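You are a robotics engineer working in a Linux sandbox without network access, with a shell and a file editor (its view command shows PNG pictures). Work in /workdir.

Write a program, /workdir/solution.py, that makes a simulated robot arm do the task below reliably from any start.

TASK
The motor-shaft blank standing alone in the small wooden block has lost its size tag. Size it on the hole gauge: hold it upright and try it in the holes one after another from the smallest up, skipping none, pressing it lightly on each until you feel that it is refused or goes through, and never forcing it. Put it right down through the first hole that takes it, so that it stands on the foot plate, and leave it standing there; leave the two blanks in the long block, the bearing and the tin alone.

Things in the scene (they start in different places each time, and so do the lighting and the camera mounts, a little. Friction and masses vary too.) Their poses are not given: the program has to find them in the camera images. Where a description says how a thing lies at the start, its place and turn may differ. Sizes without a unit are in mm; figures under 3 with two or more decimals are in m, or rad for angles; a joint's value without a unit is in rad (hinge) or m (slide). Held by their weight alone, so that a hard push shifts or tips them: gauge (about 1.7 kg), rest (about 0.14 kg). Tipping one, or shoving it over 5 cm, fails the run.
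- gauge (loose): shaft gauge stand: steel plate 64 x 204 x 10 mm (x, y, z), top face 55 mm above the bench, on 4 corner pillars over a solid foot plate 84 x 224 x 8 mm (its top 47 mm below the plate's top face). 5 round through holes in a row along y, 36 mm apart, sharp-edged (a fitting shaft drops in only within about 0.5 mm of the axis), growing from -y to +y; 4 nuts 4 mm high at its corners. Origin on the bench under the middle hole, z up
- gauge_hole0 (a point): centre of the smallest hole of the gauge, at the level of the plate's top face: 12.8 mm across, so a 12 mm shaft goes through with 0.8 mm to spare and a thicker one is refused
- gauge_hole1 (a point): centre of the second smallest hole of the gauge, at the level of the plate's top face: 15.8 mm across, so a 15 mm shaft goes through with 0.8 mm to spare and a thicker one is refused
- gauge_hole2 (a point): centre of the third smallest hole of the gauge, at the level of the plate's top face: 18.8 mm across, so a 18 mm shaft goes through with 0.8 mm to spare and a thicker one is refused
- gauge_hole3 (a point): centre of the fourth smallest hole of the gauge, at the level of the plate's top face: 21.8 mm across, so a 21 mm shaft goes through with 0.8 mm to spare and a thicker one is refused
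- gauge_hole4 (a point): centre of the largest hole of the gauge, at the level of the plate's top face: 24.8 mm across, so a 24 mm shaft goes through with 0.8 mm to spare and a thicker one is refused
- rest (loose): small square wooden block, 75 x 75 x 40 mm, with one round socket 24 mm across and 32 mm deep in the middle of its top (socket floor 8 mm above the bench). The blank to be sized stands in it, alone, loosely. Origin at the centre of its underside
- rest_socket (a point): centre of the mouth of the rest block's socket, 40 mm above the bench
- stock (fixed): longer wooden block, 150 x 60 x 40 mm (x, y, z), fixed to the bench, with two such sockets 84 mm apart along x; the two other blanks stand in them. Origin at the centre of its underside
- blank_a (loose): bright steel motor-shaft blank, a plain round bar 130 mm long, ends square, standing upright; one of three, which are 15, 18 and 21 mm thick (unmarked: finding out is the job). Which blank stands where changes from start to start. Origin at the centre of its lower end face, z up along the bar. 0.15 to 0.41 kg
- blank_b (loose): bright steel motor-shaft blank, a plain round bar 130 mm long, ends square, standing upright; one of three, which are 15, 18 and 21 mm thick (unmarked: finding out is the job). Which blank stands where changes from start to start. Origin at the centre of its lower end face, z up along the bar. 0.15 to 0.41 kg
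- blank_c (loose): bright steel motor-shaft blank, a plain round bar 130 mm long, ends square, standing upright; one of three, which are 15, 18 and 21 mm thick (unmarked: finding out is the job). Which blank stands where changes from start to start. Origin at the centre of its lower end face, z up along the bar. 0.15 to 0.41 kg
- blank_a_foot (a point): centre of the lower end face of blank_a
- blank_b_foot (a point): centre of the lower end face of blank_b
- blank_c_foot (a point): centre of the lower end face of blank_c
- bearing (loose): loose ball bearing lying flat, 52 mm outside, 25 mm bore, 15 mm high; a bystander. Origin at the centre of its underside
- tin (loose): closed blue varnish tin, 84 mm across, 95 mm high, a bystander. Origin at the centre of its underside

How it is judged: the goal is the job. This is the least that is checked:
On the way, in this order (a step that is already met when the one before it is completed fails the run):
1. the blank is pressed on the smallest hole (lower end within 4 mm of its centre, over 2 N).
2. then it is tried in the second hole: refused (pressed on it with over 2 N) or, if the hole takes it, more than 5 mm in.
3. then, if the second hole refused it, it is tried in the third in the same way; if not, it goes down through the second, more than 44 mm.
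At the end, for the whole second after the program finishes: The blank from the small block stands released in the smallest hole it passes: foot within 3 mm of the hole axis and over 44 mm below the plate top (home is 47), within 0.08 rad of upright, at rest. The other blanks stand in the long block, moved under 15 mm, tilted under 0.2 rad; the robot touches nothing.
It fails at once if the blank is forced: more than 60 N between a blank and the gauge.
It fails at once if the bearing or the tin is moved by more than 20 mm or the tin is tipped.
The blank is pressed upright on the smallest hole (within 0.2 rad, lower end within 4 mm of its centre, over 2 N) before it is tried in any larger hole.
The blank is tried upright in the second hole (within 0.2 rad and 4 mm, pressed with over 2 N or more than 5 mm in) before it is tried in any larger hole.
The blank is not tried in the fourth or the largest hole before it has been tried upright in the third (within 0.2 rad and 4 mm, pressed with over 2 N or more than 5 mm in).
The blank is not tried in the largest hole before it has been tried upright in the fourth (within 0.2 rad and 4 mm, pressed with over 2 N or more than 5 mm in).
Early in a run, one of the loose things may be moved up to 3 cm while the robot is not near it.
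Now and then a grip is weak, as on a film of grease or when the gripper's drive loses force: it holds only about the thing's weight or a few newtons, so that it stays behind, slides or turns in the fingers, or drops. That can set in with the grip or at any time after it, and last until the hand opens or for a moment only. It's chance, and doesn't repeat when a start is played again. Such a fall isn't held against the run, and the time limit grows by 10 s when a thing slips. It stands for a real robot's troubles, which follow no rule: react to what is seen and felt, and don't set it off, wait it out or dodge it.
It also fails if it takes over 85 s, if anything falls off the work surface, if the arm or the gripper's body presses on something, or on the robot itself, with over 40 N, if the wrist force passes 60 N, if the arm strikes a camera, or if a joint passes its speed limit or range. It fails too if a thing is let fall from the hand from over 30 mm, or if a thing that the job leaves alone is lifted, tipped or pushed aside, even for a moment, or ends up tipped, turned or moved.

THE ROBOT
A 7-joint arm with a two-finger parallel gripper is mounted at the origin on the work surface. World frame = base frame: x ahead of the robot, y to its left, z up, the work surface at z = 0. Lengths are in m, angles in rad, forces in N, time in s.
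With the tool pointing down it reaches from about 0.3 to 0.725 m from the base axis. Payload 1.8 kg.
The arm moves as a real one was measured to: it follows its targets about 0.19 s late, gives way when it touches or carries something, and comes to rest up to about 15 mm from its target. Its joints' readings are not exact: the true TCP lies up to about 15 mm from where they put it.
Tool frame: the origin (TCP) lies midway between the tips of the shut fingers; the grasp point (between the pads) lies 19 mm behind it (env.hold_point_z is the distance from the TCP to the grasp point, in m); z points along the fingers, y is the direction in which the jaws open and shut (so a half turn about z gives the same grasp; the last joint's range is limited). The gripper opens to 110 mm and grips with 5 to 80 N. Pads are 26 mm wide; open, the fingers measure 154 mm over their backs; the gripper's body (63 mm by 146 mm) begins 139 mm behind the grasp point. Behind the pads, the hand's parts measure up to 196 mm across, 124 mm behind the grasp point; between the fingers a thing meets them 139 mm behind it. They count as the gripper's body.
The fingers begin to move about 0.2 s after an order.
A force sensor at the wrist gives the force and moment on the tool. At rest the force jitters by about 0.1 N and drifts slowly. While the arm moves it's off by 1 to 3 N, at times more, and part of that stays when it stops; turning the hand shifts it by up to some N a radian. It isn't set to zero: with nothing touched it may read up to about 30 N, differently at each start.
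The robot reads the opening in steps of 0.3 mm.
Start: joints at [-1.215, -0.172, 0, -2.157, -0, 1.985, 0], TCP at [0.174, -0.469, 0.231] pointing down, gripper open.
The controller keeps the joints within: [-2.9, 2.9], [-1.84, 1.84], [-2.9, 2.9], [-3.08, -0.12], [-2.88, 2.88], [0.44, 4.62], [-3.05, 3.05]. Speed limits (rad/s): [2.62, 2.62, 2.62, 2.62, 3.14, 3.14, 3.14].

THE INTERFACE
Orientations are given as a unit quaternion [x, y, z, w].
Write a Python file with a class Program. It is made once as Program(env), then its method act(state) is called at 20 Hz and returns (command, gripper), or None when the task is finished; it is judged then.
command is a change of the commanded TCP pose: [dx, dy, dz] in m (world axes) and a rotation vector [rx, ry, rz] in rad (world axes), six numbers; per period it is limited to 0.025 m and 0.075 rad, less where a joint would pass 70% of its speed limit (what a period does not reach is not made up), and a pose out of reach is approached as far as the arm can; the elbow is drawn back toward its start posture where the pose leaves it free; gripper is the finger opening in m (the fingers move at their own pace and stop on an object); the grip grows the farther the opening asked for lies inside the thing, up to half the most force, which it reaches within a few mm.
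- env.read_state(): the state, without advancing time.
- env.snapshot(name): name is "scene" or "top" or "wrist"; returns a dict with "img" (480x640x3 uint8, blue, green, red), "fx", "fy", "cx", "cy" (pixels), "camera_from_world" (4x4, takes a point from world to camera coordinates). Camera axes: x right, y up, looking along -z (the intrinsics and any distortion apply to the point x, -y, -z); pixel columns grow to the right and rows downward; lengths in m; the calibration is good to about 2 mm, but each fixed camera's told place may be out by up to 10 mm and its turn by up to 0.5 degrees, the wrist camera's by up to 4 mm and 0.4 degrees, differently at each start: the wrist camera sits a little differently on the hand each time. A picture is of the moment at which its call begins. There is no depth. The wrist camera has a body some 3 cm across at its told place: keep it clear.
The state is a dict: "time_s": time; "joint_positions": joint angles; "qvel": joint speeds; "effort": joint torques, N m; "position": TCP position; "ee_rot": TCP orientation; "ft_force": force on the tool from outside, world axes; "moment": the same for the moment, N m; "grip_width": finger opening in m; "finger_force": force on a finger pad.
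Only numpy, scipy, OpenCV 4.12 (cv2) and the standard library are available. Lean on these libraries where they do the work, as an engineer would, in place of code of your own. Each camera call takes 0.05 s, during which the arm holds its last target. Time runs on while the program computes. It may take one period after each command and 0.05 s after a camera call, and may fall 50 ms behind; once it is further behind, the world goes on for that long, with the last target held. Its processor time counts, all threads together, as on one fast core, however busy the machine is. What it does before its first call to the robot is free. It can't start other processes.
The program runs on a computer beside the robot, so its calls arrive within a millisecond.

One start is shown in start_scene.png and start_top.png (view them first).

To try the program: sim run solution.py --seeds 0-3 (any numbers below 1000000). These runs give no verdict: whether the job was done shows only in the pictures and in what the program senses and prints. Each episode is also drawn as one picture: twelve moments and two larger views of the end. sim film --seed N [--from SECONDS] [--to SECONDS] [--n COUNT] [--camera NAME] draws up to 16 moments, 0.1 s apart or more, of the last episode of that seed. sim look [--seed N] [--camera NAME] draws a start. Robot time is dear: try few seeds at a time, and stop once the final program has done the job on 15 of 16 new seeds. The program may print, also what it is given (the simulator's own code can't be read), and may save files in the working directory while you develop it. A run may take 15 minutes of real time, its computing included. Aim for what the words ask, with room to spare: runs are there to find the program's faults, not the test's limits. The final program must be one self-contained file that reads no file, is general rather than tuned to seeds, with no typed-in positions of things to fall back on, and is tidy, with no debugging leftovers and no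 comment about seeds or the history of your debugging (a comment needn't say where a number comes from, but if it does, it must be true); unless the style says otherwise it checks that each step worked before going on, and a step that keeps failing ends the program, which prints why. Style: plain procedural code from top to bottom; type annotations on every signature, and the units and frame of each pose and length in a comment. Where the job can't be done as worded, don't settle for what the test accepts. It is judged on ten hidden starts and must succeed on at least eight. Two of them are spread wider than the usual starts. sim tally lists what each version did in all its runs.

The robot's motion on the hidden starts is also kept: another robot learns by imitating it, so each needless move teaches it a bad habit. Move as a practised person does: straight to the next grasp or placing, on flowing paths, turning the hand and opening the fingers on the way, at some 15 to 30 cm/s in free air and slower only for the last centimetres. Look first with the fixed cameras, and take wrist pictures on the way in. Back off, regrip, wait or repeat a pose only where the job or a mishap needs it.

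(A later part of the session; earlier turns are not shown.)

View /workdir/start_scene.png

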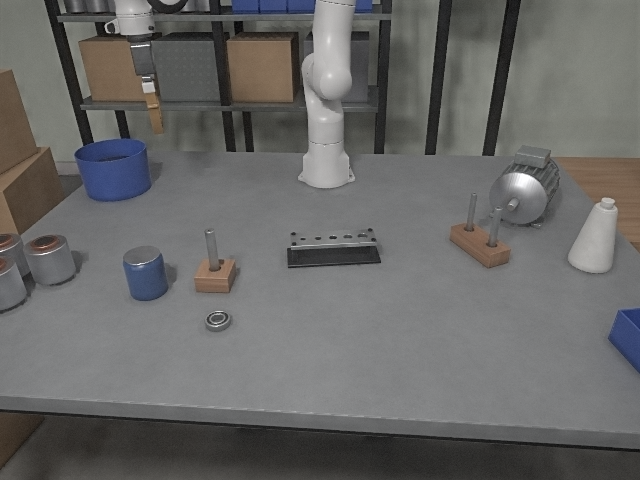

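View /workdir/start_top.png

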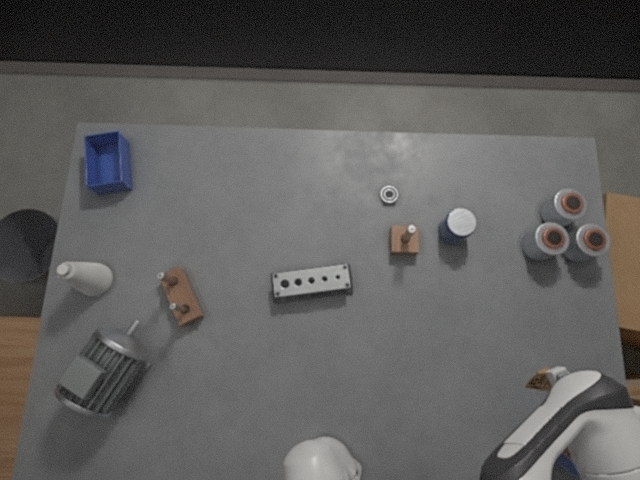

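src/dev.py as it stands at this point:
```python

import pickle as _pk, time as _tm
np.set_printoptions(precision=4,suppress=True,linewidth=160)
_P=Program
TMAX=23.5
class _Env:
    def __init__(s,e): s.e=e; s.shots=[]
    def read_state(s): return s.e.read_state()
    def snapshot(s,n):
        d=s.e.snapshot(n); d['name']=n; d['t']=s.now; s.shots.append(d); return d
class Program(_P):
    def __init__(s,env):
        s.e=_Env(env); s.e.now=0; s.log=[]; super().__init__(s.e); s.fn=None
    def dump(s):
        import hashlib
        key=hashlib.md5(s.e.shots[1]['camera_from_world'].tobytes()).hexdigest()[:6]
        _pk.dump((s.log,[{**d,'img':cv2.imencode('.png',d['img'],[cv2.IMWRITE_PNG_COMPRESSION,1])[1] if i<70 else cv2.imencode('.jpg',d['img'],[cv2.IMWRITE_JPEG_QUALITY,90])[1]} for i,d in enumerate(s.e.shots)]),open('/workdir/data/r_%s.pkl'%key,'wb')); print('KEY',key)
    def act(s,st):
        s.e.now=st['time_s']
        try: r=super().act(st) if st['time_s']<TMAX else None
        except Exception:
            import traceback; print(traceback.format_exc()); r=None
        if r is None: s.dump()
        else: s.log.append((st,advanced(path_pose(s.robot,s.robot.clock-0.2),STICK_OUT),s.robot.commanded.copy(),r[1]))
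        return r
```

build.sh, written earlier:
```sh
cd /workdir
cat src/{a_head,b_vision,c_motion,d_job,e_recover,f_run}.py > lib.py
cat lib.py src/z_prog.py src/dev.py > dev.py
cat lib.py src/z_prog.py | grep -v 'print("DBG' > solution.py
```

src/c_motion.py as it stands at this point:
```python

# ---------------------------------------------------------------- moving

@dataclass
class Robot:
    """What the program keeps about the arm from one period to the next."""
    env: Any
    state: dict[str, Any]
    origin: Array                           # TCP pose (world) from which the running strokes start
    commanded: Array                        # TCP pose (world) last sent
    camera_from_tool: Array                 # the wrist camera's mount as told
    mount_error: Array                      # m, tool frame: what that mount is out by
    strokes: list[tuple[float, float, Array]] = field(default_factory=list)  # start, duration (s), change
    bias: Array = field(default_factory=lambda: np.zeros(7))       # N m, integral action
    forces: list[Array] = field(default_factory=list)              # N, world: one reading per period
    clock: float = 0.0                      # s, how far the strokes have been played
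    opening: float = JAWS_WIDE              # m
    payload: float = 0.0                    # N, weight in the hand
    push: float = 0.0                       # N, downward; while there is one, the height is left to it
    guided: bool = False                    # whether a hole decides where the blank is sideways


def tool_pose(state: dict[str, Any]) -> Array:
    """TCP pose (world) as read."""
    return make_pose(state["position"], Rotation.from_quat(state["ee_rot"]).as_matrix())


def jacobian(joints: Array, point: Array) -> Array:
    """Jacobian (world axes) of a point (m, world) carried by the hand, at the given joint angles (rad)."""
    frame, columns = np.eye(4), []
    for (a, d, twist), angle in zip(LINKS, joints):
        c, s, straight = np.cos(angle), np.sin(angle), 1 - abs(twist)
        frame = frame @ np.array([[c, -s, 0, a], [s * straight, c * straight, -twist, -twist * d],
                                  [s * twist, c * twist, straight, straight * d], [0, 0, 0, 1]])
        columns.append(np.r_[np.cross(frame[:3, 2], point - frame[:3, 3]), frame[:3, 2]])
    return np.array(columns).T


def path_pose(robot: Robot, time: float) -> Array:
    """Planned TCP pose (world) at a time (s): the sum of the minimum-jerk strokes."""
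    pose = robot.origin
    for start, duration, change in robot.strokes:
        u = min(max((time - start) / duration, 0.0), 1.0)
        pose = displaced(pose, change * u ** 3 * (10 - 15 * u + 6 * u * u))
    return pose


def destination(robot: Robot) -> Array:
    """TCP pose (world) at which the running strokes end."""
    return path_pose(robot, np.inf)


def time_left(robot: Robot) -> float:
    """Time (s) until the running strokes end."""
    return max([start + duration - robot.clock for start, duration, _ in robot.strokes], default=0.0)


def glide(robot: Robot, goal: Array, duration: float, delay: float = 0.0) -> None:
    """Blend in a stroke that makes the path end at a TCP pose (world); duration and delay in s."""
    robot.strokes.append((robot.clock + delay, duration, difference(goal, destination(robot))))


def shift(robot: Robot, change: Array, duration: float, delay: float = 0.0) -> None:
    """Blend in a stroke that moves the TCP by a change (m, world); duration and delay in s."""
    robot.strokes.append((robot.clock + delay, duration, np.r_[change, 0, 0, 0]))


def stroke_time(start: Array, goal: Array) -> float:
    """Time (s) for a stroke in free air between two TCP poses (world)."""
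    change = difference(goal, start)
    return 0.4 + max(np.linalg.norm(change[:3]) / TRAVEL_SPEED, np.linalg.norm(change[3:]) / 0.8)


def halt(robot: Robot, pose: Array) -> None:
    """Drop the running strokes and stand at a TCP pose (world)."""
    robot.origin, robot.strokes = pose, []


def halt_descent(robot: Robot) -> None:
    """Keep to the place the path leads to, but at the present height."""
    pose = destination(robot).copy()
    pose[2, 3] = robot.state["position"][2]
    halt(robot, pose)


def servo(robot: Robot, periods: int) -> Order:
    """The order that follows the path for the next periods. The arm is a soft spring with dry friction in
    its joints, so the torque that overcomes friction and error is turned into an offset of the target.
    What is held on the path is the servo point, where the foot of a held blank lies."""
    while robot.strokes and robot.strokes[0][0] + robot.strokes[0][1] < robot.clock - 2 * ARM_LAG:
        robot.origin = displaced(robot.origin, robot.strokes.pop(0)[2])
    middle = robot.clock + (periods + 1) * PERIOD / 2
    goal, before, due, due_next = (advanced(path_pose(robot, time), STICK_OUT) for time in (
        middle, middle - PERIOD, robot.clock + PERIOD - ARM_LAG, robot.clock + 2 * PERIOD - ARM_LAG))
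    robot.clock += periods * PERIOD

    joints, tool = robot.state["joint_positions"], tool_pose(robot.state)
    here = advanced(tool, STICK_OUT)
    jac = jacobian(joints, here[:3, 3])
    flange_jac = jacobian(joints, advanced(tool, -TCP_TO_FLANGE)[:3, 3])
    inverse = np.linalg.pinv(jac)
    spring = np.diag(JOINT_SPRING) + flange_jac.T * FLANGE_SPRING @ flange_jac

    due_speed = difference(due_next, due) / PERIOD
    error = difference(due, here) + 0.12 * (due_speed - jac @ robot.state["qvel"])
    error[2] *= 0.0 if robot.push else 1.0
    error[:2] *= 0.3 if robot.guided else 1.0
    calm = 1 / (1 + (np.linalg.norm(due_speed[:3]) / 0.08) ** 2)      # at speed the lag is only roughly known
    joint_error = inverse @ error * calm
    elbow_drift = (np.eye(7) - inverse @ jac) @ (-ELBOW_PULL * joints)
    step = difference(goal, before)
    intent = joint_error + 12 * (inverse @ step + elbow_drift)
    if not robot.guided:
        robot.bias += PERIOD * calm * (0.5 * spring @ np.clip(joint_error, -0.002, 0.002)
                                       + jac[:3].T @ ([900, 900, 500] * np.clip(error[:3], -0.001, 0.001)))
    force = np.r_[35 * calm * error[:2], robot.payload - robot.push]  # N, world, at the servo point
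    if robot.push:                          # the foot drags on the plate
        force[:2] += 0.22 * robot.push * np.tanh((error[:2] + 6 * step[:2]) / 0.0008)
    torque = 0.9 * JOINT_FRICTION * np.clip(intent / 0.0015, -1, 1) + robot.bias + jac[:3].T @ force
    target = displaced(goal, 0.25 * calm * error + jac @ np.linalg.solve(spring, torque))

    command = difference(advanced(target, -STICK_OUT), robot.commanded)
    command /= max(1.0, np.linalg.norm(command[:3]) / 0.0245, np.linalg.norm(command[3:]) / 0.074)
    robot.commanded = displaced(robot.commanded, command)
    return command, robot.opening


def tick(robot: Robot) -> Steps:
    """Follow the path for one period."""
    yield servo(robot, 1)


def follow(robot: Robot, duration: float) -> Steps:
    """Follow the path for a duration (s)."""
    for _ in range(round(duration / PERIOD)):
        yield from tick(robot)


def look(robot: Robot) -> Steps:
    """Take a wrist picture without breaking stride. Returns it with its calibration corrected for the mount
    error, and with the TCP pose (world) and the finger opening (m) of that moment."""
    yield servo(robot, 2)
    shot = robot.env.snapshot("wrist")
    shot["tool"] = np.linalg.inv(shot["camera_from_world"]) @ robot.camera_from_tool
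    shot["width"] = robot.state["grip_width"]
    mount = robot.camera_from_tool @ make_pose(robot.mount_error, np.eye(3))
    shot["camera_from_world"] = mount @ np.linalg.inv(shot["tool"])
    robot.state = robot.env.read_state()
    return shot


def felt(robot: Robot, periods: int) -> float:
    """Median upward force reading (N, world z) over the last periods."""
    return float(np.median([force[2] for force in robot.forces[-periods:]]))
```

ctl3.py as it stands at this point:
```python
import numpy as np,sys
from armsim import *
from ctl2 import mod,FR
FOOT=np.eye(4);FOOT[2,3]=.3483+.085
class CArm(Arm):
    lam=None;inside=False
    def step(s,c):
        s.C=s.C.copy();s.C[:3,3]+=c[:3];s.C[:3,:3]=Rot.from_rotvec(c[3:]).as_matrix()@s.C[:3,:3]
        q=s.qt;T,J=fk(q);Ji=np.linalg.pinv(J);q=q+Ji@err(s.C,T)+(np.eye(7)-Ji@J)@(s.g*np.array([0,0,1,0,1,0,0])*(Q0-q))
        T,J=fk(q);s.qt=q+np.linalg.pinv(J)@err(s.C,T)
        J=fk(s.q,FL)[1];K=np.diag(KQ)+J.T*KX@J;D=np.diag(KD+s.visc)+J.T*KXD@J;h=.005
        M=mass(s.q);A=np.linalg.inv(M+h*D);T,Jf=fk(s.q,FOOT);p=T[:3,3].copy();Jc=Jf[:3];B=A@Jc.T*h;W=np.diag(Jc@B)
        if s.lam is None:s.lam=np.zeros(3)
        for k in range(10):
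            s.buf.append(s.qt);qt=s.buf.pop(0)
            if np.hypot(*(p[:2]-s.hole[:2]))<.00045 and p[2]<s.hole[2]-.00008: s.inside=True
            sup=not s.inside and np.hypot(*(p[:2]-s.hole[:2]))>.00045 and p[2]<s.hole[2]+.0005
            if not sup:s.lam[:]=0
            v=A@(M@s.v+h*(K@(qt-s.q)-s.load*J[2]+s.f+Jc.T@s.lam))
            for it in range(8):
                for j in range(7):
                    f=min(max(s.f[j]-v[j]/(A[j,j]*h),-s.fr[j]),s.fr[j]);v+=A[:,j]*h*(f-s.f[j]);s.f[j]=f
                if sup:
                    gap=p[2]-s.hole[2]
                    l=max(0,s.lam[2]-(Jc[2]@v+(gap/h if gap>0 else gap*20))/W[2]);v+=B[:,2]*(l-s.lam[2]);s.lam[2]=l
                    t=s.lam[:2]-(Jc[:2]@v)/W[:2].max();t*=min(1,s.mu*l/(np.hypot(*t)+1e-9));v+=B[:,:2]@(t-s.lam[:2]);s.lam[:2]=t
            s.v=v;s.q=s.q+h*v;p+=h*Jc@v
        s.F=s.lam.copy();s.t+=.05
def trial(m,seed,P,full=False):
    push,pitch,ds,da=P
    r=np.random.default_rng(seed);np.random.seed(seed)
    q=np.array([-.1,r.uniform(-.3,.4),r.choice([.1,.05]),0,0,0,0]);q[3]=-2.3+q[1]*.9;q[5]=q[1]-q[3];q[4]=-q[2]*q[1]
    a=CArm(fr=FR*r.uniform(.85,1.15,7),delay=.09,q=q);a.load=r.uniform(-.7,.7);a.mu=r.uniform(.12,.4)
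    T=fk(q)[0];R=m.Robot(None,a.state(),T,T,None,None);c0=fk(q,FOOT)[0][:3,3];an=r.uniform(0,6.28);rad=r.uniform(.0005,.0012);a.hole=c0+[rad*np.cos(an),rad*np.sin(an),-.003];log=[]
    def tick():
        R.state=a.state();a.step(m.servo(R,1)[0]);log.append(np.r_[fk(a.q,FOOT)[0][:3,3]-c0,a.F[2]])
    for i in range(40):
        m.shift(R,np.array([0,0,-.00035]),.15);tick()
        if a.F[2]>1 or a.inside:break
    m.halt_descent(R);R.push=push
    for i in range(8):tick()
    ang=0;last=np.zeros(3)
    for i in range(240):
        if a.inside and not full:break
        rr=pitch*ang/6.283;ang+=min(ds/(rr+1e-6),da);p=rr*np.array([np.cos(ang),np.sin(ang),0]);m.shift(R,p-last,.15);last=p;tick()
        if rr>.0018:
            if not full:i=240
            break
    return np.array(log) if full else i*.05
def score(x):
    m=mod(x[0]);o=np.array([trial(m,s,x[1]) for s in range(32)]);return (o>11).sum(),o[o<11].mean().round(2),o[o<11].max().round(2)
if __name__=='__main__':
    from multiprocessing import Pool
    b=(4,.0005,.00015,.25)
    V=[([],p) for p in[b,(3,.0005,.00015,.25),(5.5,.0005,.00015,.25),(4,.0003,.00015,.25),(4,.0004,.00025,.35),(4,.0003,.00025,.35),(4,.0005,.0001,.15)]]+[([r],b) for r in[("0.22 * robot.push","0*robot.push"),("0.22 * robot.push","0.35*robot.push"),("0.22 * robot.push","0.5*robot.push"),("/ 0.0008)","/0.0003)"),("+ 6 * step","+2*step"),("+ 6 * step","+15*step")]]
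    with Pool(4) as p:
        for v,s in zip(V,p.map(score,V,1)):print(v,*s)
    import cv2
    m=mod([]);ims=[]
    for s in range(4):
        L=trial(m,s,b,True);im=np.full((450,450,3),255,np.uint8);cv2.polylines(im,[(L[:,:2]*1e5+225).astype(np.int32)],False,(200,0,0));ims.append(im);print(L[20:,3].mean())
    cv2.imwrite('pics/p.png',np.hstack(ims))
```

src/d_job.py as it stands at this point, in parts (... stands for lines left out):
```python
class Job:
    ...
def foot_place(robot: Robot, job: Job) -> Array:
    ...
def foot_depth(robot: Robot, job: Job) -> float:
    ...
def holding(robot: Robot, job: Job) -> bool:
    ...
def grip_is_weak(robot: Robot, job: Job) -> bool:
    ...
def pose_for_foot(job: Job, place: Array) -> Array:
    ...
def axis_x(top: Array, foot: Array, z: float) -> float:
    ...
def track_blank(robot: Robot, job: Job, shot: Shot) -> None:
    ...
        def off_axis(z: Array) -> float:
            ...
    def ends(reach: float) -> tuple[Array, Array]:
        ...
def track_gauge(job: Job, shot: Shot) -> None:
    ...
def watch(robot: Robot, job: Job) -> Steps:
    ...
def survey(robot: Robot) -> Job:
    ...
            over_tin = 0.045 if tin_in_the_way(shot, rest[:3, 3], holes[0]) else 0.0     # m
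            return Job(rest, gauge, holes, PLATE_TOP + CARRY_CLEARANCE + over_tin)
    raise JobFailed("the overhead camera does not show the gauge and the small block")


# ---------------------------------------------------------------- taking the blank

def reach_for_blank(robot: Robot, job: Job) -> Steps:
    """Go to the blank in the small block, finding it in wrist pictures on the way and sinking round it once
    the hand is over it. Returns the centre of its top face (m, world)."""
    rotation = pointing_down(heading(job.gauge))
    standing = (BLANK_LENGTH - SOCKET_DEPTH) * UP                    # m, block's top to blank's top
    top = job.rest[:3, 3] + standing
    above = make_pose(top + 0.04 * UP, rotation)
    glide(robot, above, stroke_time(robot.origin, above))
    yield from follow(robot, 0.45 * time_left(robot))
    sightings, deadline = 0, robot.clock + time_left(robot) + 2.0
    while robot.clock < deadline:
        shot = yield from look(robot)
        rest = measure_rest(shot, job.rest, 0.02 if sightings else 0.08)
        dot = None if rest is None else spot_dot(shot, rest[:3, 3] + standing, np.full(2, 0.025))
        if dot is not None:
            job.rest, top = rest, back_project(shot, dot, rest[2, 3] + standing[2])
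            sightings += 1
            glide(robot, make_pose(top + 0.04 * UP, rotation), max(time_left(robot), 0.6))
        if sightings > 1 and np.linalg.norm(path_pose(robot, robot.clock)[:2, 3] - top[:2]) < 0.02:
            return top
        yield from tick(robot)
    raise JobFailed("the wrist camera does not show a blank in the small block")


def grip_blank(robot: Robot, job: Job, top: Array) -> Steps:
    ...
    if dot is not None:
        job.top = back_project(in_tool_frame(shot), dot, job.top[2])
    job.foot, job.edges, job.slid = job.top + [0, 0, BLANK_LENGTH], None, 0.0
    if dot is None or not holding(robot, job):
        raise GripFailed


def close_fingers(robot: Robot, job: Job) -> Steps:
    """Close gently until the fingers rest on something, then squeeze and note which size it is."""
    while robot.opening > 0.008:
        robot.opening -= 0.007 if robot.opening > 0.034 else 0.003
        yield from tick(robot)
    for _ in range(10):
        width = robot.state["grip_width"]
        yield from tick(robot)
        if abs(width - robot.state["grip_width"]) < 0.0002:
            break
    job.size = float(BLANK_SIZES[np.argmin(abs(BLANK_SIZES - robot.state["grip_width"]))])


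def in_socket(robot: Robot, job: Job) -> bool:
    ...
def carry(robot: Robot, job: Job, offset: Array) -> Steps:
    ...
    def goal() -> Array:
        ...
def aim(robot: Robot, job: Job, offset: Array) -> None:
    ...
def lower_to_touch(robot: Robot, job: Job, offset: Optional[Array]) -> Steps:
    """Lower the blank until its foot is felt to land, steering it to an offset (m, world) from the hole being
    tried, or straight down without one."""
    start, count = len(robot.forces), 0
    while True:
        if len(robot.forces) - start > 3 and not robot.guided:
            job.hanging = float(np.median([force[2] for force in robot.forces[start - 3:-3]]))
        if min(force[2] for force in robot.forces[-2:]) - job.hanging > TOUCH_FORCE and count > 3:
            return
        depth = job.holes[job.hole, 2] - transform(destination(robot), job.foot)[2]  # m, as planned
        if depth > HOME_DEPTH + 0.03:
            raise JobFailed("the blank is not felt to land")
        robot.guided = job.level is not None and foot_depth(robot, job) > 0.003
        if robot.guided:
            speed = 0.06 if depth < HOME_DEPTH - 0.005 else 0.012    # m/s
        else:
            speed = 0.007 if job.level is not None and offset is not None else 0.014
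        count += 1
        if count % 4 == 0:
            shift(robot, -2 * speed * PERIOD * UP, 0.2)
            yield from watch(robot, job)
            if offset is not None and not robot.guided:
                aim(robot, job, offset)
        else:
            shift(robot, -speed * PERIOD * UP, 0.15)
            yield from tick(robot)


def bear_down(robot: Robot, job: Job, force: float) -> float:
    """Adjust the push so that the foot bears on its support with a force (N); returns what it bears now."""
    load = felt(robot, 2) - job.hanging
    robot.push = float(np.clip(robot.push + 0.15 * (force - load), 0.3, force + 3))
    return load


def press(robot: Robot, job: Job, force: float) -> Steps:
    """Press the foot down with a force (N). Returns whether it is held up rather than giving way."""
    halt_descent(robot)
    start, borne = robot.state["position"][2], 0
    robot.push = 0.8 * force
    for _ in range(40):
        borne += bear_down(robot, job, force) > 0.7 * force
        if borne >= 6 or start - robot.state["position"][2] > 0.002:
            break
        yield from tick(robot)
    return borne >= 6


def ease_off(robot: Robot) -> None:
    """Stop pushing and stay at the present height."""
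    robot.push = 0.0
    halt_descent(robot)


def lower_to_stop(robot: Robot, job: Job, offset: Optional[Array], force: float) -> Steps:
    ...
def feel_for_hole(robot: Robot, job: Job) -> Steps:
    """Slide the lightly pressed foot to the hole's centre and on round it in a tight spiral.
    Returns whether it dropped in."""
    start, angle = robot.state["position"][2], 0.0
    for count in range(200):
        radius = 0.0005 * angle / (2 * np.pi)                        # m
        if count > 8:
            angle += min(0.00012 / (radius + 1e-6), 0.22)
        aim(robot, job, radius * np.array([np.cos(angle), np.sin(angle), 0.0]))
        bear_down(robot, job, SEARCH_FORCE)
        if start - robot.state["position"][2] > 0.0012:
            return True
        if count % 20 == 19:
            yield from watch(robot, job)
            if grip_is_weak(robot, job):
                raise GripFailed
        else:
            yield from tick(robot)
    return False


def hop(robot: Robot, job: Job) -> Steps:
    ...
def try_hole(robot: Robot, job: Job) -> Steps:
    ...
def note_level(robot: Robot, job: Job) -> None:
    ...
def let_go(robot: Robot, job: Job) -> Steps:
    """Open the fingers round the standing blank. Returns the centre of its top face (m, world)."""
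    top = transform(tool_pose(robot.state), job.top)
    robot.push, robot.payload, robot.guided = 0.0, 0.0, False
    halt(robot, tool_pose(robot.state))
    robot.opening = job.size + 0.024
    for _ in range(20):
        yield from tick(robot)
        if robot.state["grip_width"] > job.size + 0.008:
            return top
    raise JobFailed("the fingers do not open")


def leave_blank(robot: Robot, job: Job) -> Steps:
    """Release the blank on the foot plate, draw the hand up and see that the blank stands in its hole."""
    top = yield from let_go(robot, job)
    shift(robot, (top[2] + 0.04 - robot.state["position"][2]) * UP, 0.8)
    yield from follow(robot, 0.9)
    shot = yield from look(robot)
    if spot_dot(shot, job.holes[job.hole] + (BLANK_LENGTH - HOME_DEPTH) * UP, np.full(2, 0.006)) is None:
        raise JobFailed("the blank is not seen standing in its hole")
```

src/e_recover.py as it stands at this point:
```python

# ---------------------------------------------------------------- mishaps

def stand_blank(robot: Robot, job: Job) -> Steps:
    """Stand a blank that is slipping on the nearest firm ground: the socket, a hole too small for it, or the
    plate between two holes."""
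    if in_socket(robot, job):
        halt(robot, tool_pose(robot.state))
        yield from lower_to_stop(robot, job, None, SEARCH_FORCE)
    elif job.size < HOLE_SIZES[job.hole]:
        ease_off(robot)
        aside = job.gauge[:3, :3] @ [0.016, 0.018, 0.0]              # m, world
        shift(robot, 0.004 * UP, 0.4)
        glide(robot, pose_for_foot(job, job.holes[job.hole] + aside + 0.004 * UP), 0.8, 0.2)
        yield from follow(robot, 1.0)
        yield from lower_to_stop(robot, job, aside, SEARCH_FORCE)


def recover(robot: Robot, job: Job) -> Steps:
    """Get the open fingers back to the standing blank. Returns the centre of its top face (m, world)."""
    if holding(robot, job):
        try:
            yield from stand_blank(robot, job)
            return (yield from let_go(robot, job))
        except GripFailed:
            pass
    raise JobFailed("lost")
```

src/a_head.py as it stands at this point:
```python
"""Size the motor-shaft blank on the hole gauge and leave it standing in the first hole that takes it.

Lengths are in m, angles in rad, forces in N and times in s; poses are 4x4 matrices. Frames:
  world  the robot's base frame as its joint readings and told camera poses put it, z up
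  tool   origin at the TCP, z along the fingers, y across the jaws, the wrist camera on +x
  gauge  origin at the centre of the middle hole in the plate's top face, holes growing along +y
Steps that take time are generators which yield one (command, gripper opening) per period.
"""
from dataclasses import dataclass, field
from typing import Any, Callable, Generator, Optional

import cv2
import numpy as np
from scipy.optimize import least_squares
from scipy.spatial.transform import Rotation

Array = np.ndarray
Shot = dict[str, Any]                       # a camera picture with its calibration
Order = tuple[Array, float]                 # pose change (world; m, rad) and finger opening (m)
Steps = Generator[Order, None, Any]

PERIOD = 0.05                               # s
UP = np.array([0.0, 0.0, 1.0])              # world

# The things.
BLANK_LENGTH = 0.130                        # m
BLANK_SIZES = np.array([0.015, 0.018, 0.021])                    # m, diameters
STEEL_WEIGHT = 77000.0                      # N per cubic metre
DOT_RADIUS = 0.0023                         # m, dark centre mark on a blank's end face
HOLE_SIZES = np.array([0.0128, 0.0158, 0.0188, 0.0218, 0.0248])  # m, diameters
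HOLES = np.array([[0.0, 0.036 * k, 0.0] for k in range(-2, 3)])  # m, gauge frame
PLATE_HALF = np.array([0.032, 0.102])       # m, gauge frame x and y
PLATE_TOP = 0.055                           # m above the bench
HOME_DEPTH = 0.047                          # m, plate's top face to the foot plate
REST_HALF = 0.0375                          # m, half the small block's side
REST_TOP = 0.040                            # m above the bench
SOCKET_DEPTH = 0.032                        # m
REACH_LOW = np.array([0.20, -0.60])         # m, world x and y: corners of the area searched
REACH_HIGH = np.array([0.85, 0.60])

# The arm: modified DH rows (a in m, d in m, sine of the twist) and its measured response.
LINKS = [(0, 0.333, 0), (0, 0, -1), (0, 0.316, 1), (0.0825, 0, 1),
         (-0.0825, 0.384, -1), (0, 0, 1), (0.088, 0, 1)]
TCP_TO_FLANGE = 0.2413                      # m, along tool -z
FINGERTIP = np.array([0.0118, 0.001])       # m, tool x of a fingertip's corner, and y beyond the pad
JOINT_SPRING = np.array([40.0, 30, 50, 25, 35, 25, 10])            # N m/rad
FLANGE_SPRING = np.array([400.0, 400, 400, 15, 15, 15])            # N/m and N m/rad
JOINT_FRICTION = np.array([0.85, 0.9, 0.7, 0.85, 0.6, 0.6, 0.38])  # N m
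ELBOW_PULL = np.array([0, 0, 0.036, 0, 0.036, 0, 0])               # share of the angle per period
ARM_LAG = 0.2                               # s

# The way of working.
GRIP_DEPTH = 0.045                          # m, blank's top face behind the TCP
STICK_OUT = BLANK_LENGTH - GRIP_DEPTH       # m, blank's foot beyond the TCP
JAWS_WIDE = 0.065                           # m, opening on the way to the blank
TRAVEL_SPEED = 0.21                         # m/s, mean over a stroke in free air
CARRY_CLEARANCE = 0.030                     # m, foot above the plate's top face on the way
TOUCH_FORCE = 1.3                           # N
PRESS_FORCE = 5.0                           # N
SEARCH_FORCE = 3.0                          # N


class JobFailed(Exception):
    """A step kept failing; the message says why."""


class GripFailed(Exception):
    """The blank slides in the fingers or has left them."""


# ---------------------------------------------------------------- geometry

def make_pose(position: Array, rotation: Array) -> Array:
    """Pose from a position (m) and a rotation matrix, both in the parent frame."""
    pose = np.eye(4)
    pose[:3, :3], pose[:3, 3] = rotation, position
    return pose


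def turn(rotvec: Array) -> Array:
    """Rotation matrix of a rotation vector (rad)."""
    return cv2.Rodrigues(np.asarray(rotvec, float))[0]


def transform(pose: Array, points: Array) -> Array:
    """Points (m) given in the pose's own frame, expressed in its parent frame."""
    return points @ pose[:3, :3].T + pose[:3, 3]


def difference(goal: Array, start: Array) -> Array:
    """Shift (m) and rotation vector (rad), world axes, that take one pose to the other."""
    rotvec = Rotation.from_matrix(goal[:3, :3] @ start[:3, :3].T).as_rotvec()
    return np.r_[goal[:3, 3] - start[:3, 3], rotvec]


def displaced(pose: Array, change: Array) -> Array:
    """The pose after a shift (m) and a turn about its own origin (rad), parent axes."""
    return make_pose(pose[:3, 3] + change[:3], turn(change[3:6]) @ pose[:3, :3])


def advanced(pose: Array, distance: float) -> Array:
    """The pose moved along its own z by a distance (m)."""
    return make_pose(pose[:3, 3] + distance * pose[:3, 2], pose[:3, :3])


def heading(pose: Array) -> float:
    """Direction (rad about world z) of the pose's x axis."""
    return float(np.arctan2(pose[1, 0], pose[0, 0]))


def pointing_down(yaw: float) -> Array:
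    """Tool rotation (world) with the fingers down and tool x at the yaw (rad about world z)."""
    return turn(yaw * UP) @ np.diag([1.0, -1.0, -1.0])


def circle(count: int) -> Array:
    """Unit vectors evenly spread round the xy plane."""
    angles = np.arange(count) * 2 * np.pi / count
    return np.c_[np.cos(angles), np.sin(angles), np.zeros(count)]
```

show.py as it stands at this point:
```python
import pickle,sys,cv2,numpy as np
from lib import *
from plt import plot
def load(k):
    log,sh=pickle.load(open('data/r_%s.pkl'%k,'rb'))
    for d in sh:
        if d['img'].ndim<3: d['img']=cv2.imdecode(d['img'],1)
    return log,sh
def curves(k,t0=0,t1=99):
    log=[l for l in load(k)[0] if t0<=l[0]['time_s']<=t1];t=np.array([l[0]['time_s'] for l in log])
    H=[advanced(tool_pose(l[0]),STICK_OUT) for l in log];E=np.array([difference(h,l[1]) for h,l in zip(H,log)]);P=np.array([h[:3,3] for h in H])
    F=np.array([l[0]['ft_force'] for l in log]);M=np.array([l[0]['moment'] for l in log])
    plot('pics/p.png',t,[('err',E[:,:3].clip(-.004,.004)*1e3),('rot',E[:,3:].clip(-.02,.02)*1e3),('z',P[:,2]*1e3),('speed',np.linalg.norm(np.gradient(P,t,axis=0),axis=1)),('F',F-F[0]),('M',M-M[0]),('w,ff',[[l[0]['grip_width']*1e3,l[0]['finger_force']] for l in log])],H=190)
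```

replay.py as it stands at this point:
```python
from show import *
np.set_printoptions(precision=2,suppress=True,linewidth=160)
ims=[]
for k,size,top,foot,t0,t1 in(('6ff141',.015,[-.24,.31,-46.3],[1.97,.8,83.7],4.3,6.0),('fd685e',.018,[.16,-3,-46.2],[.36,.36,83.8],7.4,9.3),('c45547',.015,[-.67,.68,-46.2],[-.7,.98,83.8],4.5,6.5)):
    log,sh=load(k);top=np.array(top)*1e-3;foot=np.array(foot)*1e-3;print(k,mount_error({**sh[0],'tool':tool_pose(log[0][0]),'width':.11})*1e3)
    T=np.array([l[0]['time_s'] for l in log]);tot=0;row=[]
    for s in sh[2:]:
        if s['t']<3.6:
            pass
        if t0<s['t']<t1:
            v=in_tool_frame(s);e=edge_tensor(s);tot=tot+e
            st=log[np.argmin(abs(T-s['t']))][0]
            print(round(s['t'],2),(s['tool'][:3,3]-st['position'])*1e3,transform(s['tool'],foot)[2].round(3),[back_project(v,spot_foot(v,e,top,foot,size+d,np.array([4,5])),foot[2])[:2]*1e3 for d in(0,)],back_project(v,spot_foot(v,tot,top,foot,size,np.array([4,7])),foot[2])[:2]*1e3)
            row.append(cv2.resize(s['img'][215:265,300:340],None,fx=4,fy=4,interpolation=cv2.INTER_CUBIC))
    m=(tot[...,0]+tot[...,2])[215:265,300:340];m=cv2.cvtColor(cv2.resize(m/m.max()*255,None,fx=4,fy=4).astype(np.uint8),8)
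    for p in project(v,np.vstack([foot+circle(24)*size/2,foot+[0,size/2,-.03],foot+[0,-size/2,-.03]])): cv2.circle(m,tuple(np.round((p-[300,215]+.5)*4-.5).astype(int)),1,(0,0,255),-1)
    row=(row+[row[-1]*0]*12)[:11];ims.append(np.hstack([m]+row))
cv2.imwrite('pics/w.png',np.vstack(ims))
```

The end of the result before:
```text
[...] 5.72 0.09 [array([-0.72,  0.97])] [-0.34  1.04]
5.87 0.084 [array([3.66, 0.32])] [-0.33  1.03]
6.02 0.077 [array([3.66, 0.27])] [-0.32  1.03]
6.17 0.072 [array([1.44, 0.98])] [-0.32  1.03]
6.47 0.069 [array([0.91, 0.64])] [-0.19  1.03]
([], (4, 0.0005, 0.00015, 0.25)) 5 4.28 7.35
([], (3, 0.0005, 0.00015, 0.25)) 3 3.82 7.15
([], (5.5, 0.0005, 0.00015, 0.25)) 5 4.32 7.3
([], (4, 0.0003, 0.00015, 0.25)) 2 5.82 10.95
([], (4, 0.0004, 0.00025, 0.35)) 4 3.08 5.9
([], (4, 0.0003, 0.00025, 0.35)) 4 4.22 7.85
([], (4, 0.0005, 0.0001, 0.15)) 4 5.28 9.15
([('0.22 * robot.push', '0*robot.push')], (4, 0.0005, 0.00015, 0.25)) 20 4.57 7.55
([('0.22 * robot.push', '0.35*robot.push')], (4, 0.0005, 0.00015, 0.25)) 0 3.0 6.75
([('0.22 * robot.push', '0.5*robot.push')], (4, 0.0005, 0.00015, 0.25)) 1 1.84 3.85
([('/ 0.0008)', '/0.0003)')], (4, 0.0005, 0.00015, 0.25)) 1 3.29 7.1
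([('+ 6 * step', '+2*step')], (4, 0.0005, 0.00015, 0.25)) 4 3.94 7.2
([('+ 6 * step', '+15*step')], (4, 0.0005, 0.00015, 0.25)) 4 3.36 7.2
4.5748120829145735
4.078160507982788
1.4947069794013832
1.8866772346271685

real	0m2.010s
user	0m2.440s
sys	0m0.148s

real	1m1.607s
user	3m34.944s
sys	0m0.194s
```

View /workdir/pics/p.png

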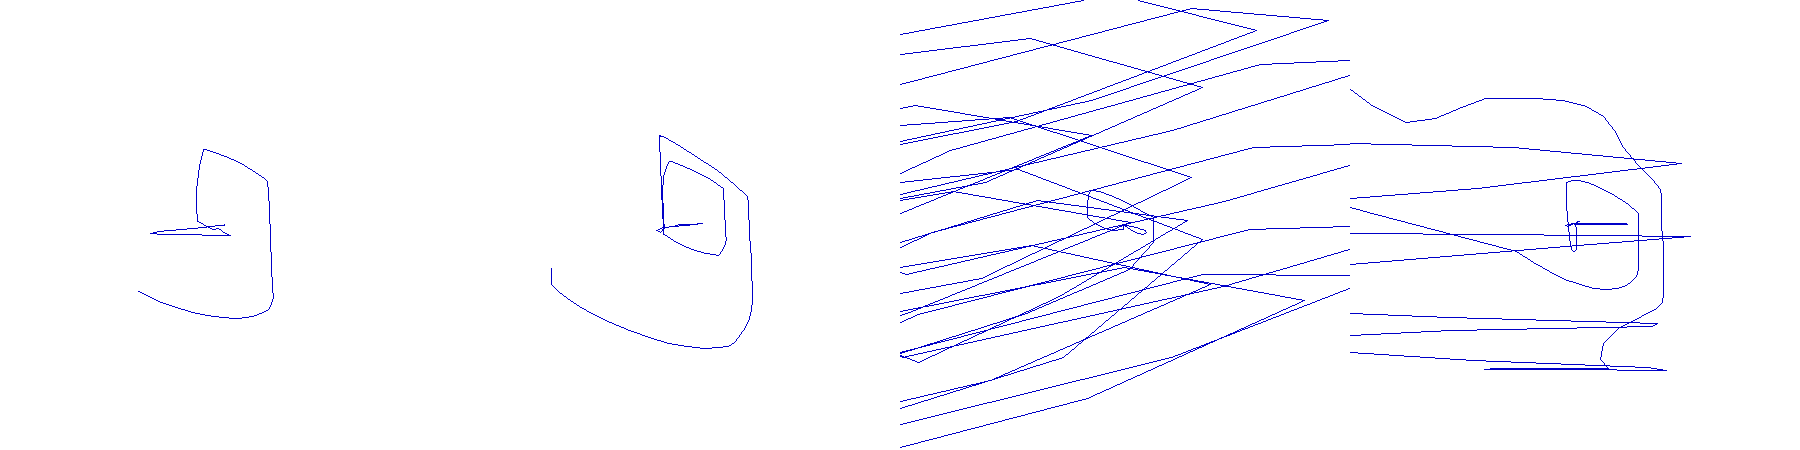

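```bash
cd /workdir; python3 - <<'E'
s=open('src/c_motion.py').read()
s=s.replace('''    if robot.push:                          # the foot drags on the plate
        force[:2] += 0.22 * robot.push * np.tanh((error[:2] + 6 * step[:2]) / 0.0008)
''','''    force[:2] += robot.drag * np.tanh((error[:2] + 8 * step[:2]) / 0.0006)
''').replace("    guided: bool","    drag: float = 0.0                       # N, friction to overcome while the foot slides on the plate\n    guided: bool")
open('src/c_motion.py','w').write(s)
s=open('ctl3.py').read()
s=s.replace("push,pitch,ds,da=P","push,pitch,ds,da,mu=P").replace("last=p;tick()","last=p;R.drag=mu*min(np.mean([l[3] for l in log[-2:]]),5);tick()")
a=s.index("    b=(4,");b=s.index("    with Pool")
s=s[:a]+"    b=(3.5,.0004,.0002,.3,.4);V=[([],p) for p in [b,(3.5,.0004,.0002,.3,.3),(3.5,.0004,.0002,.3,.5),(2.5,.0004,.0002,.3,.4),(4.5,.0004,.0002,.3,.4),(3.5,.0003,.0003,.4,.4),(3.5,.0005,.00015,.25,.4),(3.5,.0005,.00015,.25,.5)]]\n"+s[b:]
s=s.replace("L=trial(m,s,b,True)","L=trial(m,s,b,True)").replace("    def tick","    if full:a.hole[0]+=1\n    def tick")
open('ctl3.py','w').write(s)

s=open('src/d_job.py').read()
a=s.index("def reach_for_blank");b=s.index("def close_fingers")
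s=s[:a]+'''def over_blank(job: Job, top: Array, height: float) -> Array:
    """TCP pose (world) in line with a standing blank, at a height (m) above its top (m, world)."""
    return make_pose(top + height * UP, pointing_down(heading(job.gauge)))


def reach_for_blank(robot: Robot, job: Job) -> Steps:
    """Go to the blank in the small block, finding it in wrist pictures on the way and starting to sink round
    it once the hand is nearly over it. Returns the centre of its top face (m, world)."""
    standing = (BLANK_LENGTH - SOCKET_DEPTH) * UP                    # m, block's top to blank's top
    top, height = job.rest[:3, 3] + standing, 0.04
    glide(robot, over_blank(job, top, height), stroke_time(robot.origin, over_blank(job, top, height)))
    yield from follow(robot, 0.45 * time_left(robot))
    sightings, until = 0, robot.clock + time_left(robot) + 2.0
    while robot.clock < until:
        shot = yield from look(robot)
        rest = measure_rest(shot, job.rest, 0.02 if sightings else 0.08)
        dot = None if rest is None else spot_dot(shot, rest[:3, 3] + standing, np.full(2, 0.025))
        if dot is not None:
            job.rest, top = rest, back_project(shot, dot, rest[2, 3] + standing[2])
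            sightings += 1
            glide(robot, over_blank(job, top, height), max(time_left(robot), 0.6))
        if height > 0 and sightings > 1 and np.linalg.norm(path_pose(robot, robot.clock)[:2, 3] - top[:2]) < 0.03:
            height, until = -GRIP_DEPTH, robot.clock + 0.6
            glide(robot, over_blank(job, top, height), 1.1)
        yield from tick(robot)
    if height > 0:
        raise JobFailed("the wrist camera does not show a blank in the small block")
    return top


def grip_blank(robot: Robot, job: Job, top: Array) -> Steps:
    """Close the fingers, as the hand arrives, on the standing blank whose top is at a place (m, world)."""
    yield from follow(robot, time_left(robot) - 0.3)
    yield from close_fingers(robot, job)
    shot = yield from look(robot)
    job.top = transform(np.linalg.inv(shot["tool"]), top)
    dot = spot_dot(in_tool_frame(shot), job.top, np.full(2, 0.012))
    if dot is not None:
        job.top = back_project(in_tool_frame(shot), dot, job.top[2])
    job.foot, job.edges, job.slid = job.top + [0, 0, BLANK_LENGTH], None, 0.0
    if dot is None or not holding(robot, job):
        raise GripFailed


'''+s[b:]
s=s.replace('''        else:
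            speed = 0.007 if job.level is not None and offset is not None else 0.014
''','''        elif job.level is None or offset is None:
            speed = 0.014
        else:                               # the last millimetre waits for the foot to be centred
            miss = np.linalg.norm((foot_place(robot, job) - job.holes[job.hole] - offset)[:2])
            speed = 0.0 if miss > 0.0004 and -0.0016 < depth < 0 and count < 20 else 0.007
''')
a=s.index("def bear_down");b=s.index("def press")
s=s[:a]+s[b:]
s=s.replace('''        borne += bear_down(robot, job, force) > 0.7 * force
''','''        load = felt(robot, 2) - job.hanging
        robot.push = float(np.clip(robot.push + 0.1 * (force - load), 0.3, force + 3))
        borne += load > 0.7 * force
''').replace("robot.push = 0.8 * force","robot.push = 0.7 * force").replace('''    robot.push = 0.0
    halt_descent''','''    robot.push = robot.drag = 0.0
    halt_descent''').replace("robot.push, robot.payload, robot.guided = 0.0, 0.0, False","robot.push, robot.drag, robot.payload, robot.guided = 0.0, 0.0, 0.0, False")
s=s.replace('''    start, angle = robot.state["position"][2], 0.0
''','''    start, angle, robot.push = foot_depth(robot, job), 0.0, SEARCH_FORCE
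''').replace("0.0005 * angle","0.0004 * angle").replace("count > 8:","count > 4:").replace("min(0.00012 / (radius + 1e-6), 0.22)","min(0.0002 / (radius + 1e-6), 0.3)").replace('''        bear_down(robot, job, SEARCH_FORCE)
        if start - robot.state["position"][2] > 0.0012:''','''        robot.drag = 0.4 * float(np.clip(felt(robot, 2) - job.hanging, 0, PRESS_FORCE))
        if foot_depth(robot, job) - start > 0.0012:''').replace("range(200)","range(220)")
open('src/d_job.py','w').write(s)
s=open('src/e_recover.py').read()
s=s.replace("            return (yield from let_go(robot, job))","            top = yield from let_go(robot, job)\n            glide(robot, over_blank(job, top, -GRIP_DEPTH), 0.6)\n            return top")
open('src/e_recover.py','w').write(s)
E
sed -i 's/SEARCH_FORCE = 3.0/SEARCH_FORCE = 3.5/' src/a_head.py; bash build.sh; OMP_NUM_THREADS=1 OPENBLAS_NUM_THREADS=1 python3 ctl3.py; sim run dev.py --seeds 0-2
```

```text
([], (3.5, 0.0004, 0.0002, 0.3, 0.4)) 0 1.9 4.6
([], (3.5, 0.0004, 0.0002, 0.3, 0.3)) 0 2.71 7.0
([], (3.5, 0.0004, 0.0002, 0.3, 0.5)) 0 1.54 3.8
([], (2.5, 0.0004, 0.0002, 0.3, 0.4)) 0 2.08 4.7
([], (4.5, 0.0004, 0.0002, 0.3, 0.4)) 0 1.67 4.6
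([], (3.5, 0.0003, 0.0003, 0.4, 0.4)) 0 1.85 5.6
([], (3.5, 0.0005, 0.00015, 0.25, 0.4)) 0 2.03 6.65
([], (3.5, 0.0005, 0.00015, 0.25, 0.5)) 0 1.72 4.6
3.8325025719301378
3.5742615921027787
3.350920232095326
3.2941125890338965
seed 0: ran (25.89 s, 1.14 s of it while the program computed)
  peaks (forces smoothed over 0.04 s; joint_speed as a share of its limit): {'wrist_N': 5.01, 'joint_speed': 0.17}
  printed:
    DBG on plate 0 7.1667 [ 0.4455 -0.4116 -0.    ] 5.744269456425277 [ -0.3722   0.5888 -46.5507] [ 1.2242  0.5302 83.4493] 3.3935337808029056
    The 12.8 mm hole refuses the blank.
    DBG on plate 1 10.5167 [ 0.3383 -0.1917 -0.    ] 5.069096781642701 [ -0.3722   0.5888 -46.5507] [ 1.2242  0.5302 83.4493] 3.3951163351025326
    DBG found 13.4167 [-0.7577  0.0785 -1.2533]
    DBG on plate 1 17.6167 [ 0.0412 -0.0715 -0.    ] 4.14903363515786 [ -0.3903   0.652  -48.0292] [ 1.2061  0.5934 81.9708] 3.6971258962824187
    KEY 6ff141
seed 1: ran (26.09 s, 1.34 s of it while the program computed)
  peaks (forces smoothed over 0.04 s; joint_speed as a share of its limit): {'wrist_N': 5.12, 'joint_speed': 0.23}
  printed:
    DBG on plate 0 8.8667 [1.3429 0.246  0.    ] 3.919451001111465 [ -0.4715  -2.4192 -47.2874] [ 1.1704 -1.3733 82.7126] -2.840778827587917
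    The 12.8 mm hole refuses the blank.
    DBG on plate 1 11.8667 [ 0.2893 -0.0017 -0.    ] 4.143466283891724 [ -0.4715  -2.4192 -47.2874] [ 1.1704 -1.3733 82.7126] -3.5163341760919566
    The 15.8 mm hole refuses the blank.
    DBG on plate 2 15.0667 [ 0.4635 -0.0433  0.    ] 4.244296551817105 [ -0.4715  -2.4192 -47.2874] [ 1.1704 -1.3733 82.7126] -3.75837902366552
    KEY fd685e
seed 2: ran (26.07 s, 1.32 s of it while the program computed)
  peaks (forces smoothed over 0.04 s; joint_speed as a share of its limit): {'wrist_N': 4.48, 'joint_speed': 0.28}
  printed:
    DBG on plate 0 8.275 [-0.7909  0.396  -0.    ] 3.689089720850129 [ -0.6904   1.0714 -47.5787] [ 1.3703  1.2642 82.4213] 5.5032842154829895
    The 12.8 mm hole refuses the blank.
    DBG on plate 1 11.225 [ 0.3668 -0.0445  0.    ] 4.776282448866416 [ -0.6904   1.0714 -47.5787] [ 1.3703  1.2642 82.4213] 4.810839578210851
    The 15.8 mm hole refuses the blank.
    DBG on plate 2 13.725 [0.6556 0.0007 0.    ] 5.071617784571497 [ -0.6904   1.0714 -47.5787] [ 1.3703  1.2642 82.4213] 5.158957920898051
    KEY c3f336
seed 0 drawn, picture: /workdir/pics/film_30_0.png
seed 1 drawn, picture: /workdir/pics/film_30_1.png
seed 2 drawn, picture: /workdir/pics/film_30_2.png
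3 run
```

```bash
cd /workdir; python3 - <<'E'
from show import *
P_=[];ims=[]
for k,t0,t1 in(('6ff141',9.5,23.5),('fd685e',14,23.5),('c3f336',13,23.5)):
    log,sh=load(k);L=[l for l in log if t0<l[0]['time_s']<t1];t=np.array([l[0]['time_s'] for l in L])
    P=np.array([advanced(tool_pose(l[0]),.085)[:3,3] for l in L]);C=np.array([l[1][:3,3] for l in L]);c=C[20]
    F=np.array([l[0]['ft_force'] for l in L])
    plot('pics/p.png',t,[('xy',np.c_[P-c,(C-c)[:,:2]].clip(-.003,.003)*1e3),('F',F-F[0])],H=240);P_.append(cv2.imread('pics/p.png'))
    T=np.array([s['t'] for s in sh]);ss=[s for s in sh if s['t']>t0+.8][:12];ss+=[ss[-1]]*(12-len(ss))
    ims.append(np.hstack([cv2.putText(cv2.resize(s['img'][215:260,300:340],None,fx=4,fy=4,interpolation=cv2.INTER_CUBIC),'%.1f'%s['t'],(0,15),0,.5,(0,0,255)) for s in ss]))
cv2.imwrite('pics/p.png',np.vstack(P_));cv2.imwrite('pics/w.png',np.vstack(ims))
E
```

View /workdir/pics/p.png

View /workdir/pics/w.png

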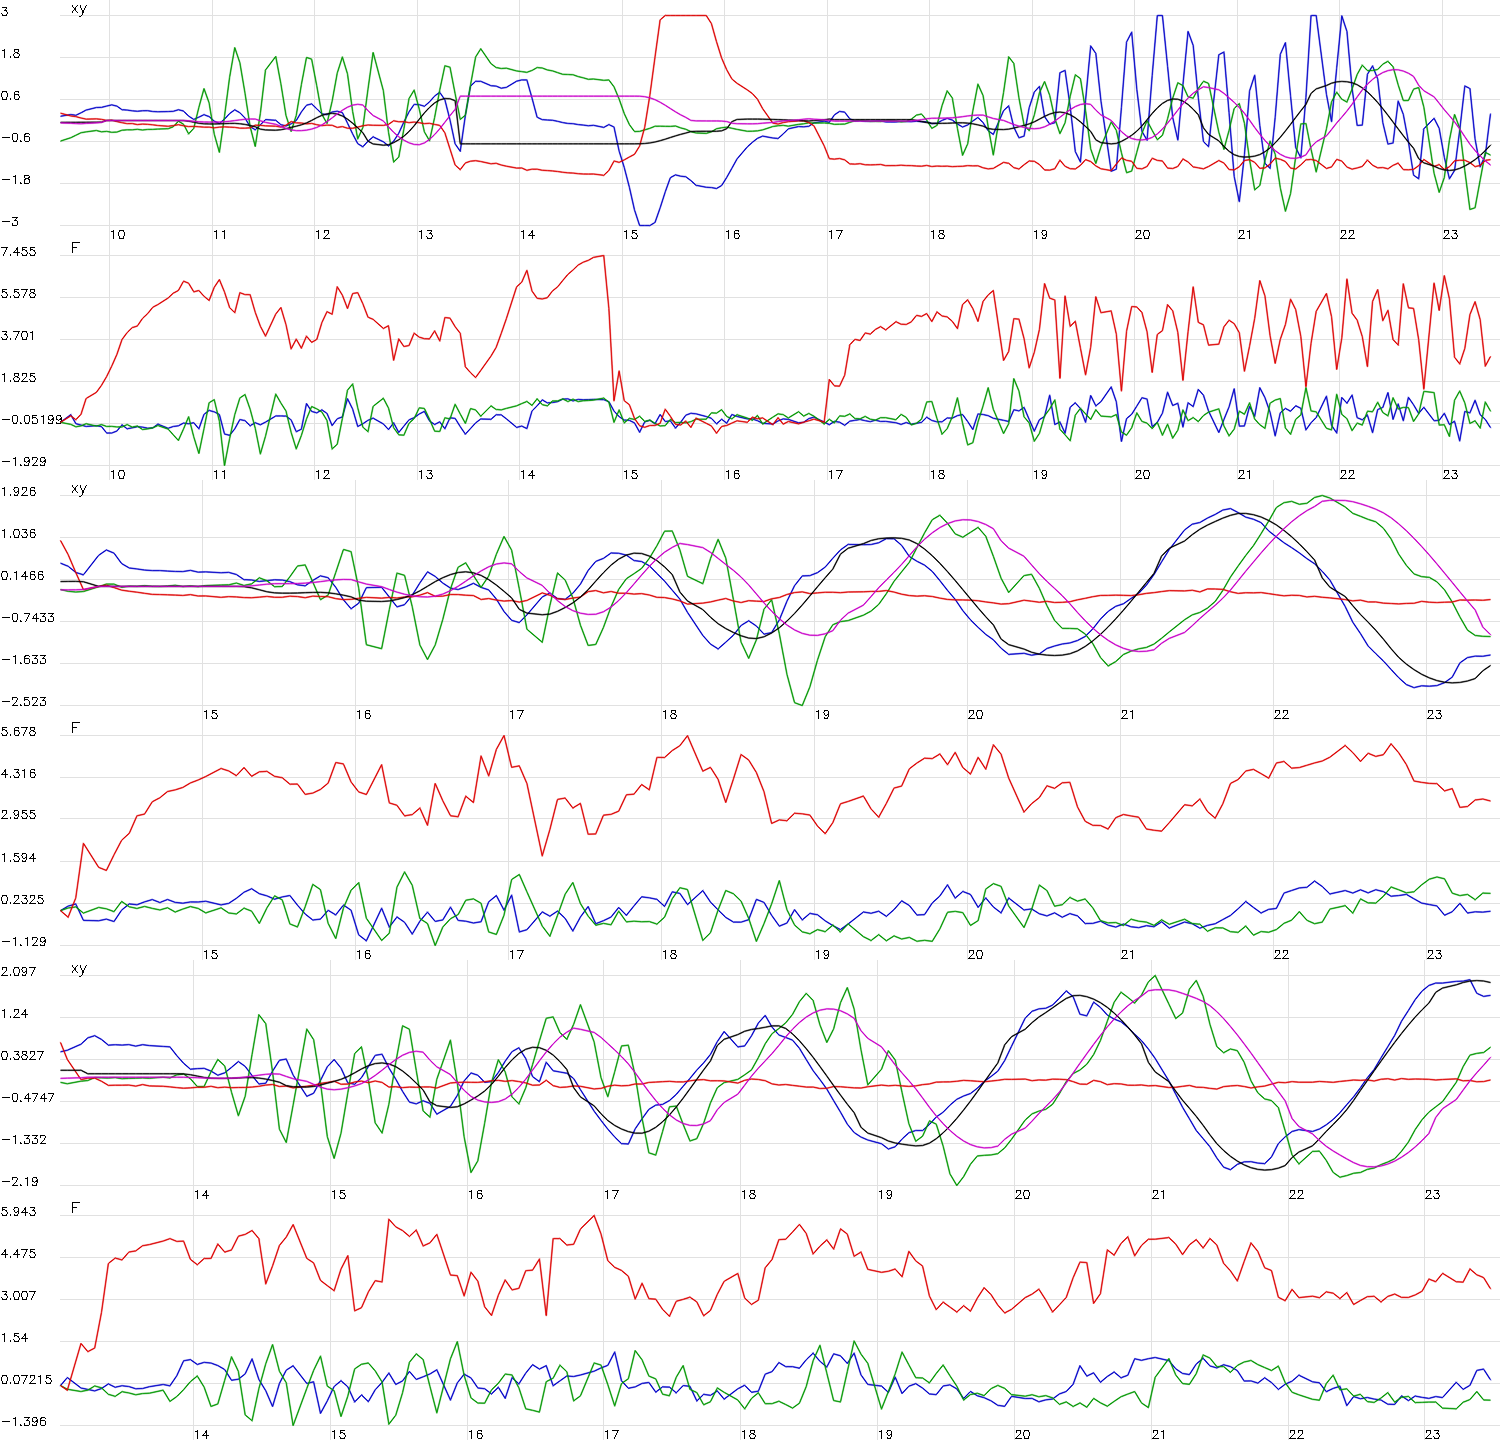

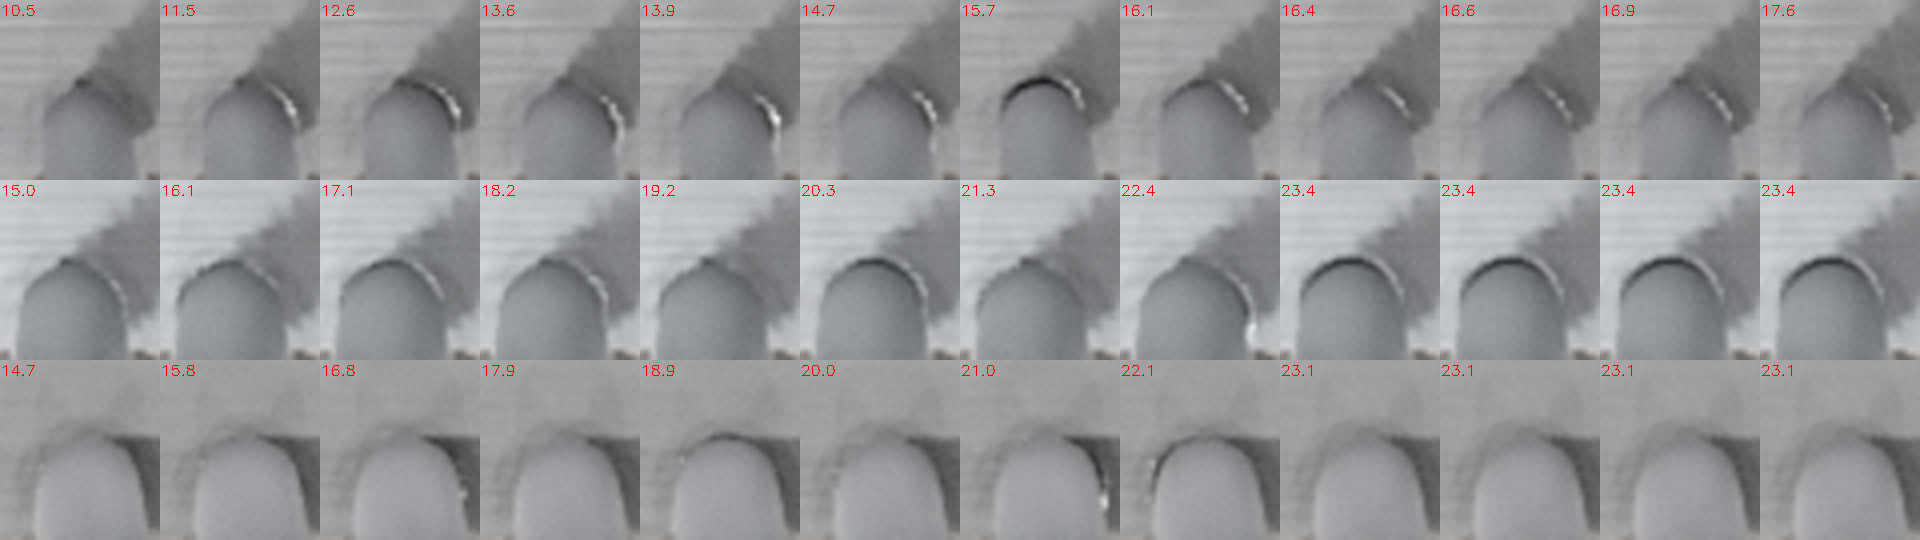

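```bash
cd /workdir; python3 - <<'E'
from show import *
for k in('6ff141','fd685e','c3f336','c45547'):
    log,sh=load(k);o=[]
    for s in sh[2:10]:
        r=measure_rest(s,make_pose(np.r_[s['tool'][:2,3],.045],np.eye(3)),.1)
        if r is None: continue
        d=spot_dot(s,r[:3,3]+.098*UP,np.full(2,.02))
        if d is None: continue
        c=back_project(s,d,r[2,3]+.098);e,n,sl=find_edges(s,brightness(s),c+circle(32)*.009,-circle(32),5)
        o.append(np.median([np.linalg.norm(back_project(s,p,c[2])-c) for p in e])*2e3)
    print(k,np.round(o,1),sorted({(round(l[0]['grip_width']*1e3,2),round(l[0]['finger_force'])) for l in log if l[0]['finger_force']>1}))
E
```

```text
6ff141 [16.5 16.2 15.9 15.8 16. ] [(13.72, 40), (14.64, 25), (14.95, 22), (14.95, 23), (15.25, 40), (16.77, 5)]
fd685e [18.9 18.9 17.6] [(18.3, 40), (19.82, 8)]
c3f336 [19.8 18.9 19.1] [(18.3, 40), (19.82, 6)]
c45547 [13.3 13.3 13.2 12.2 12.8 12.5] [(12.2, 40), (13.72, 5)]
```

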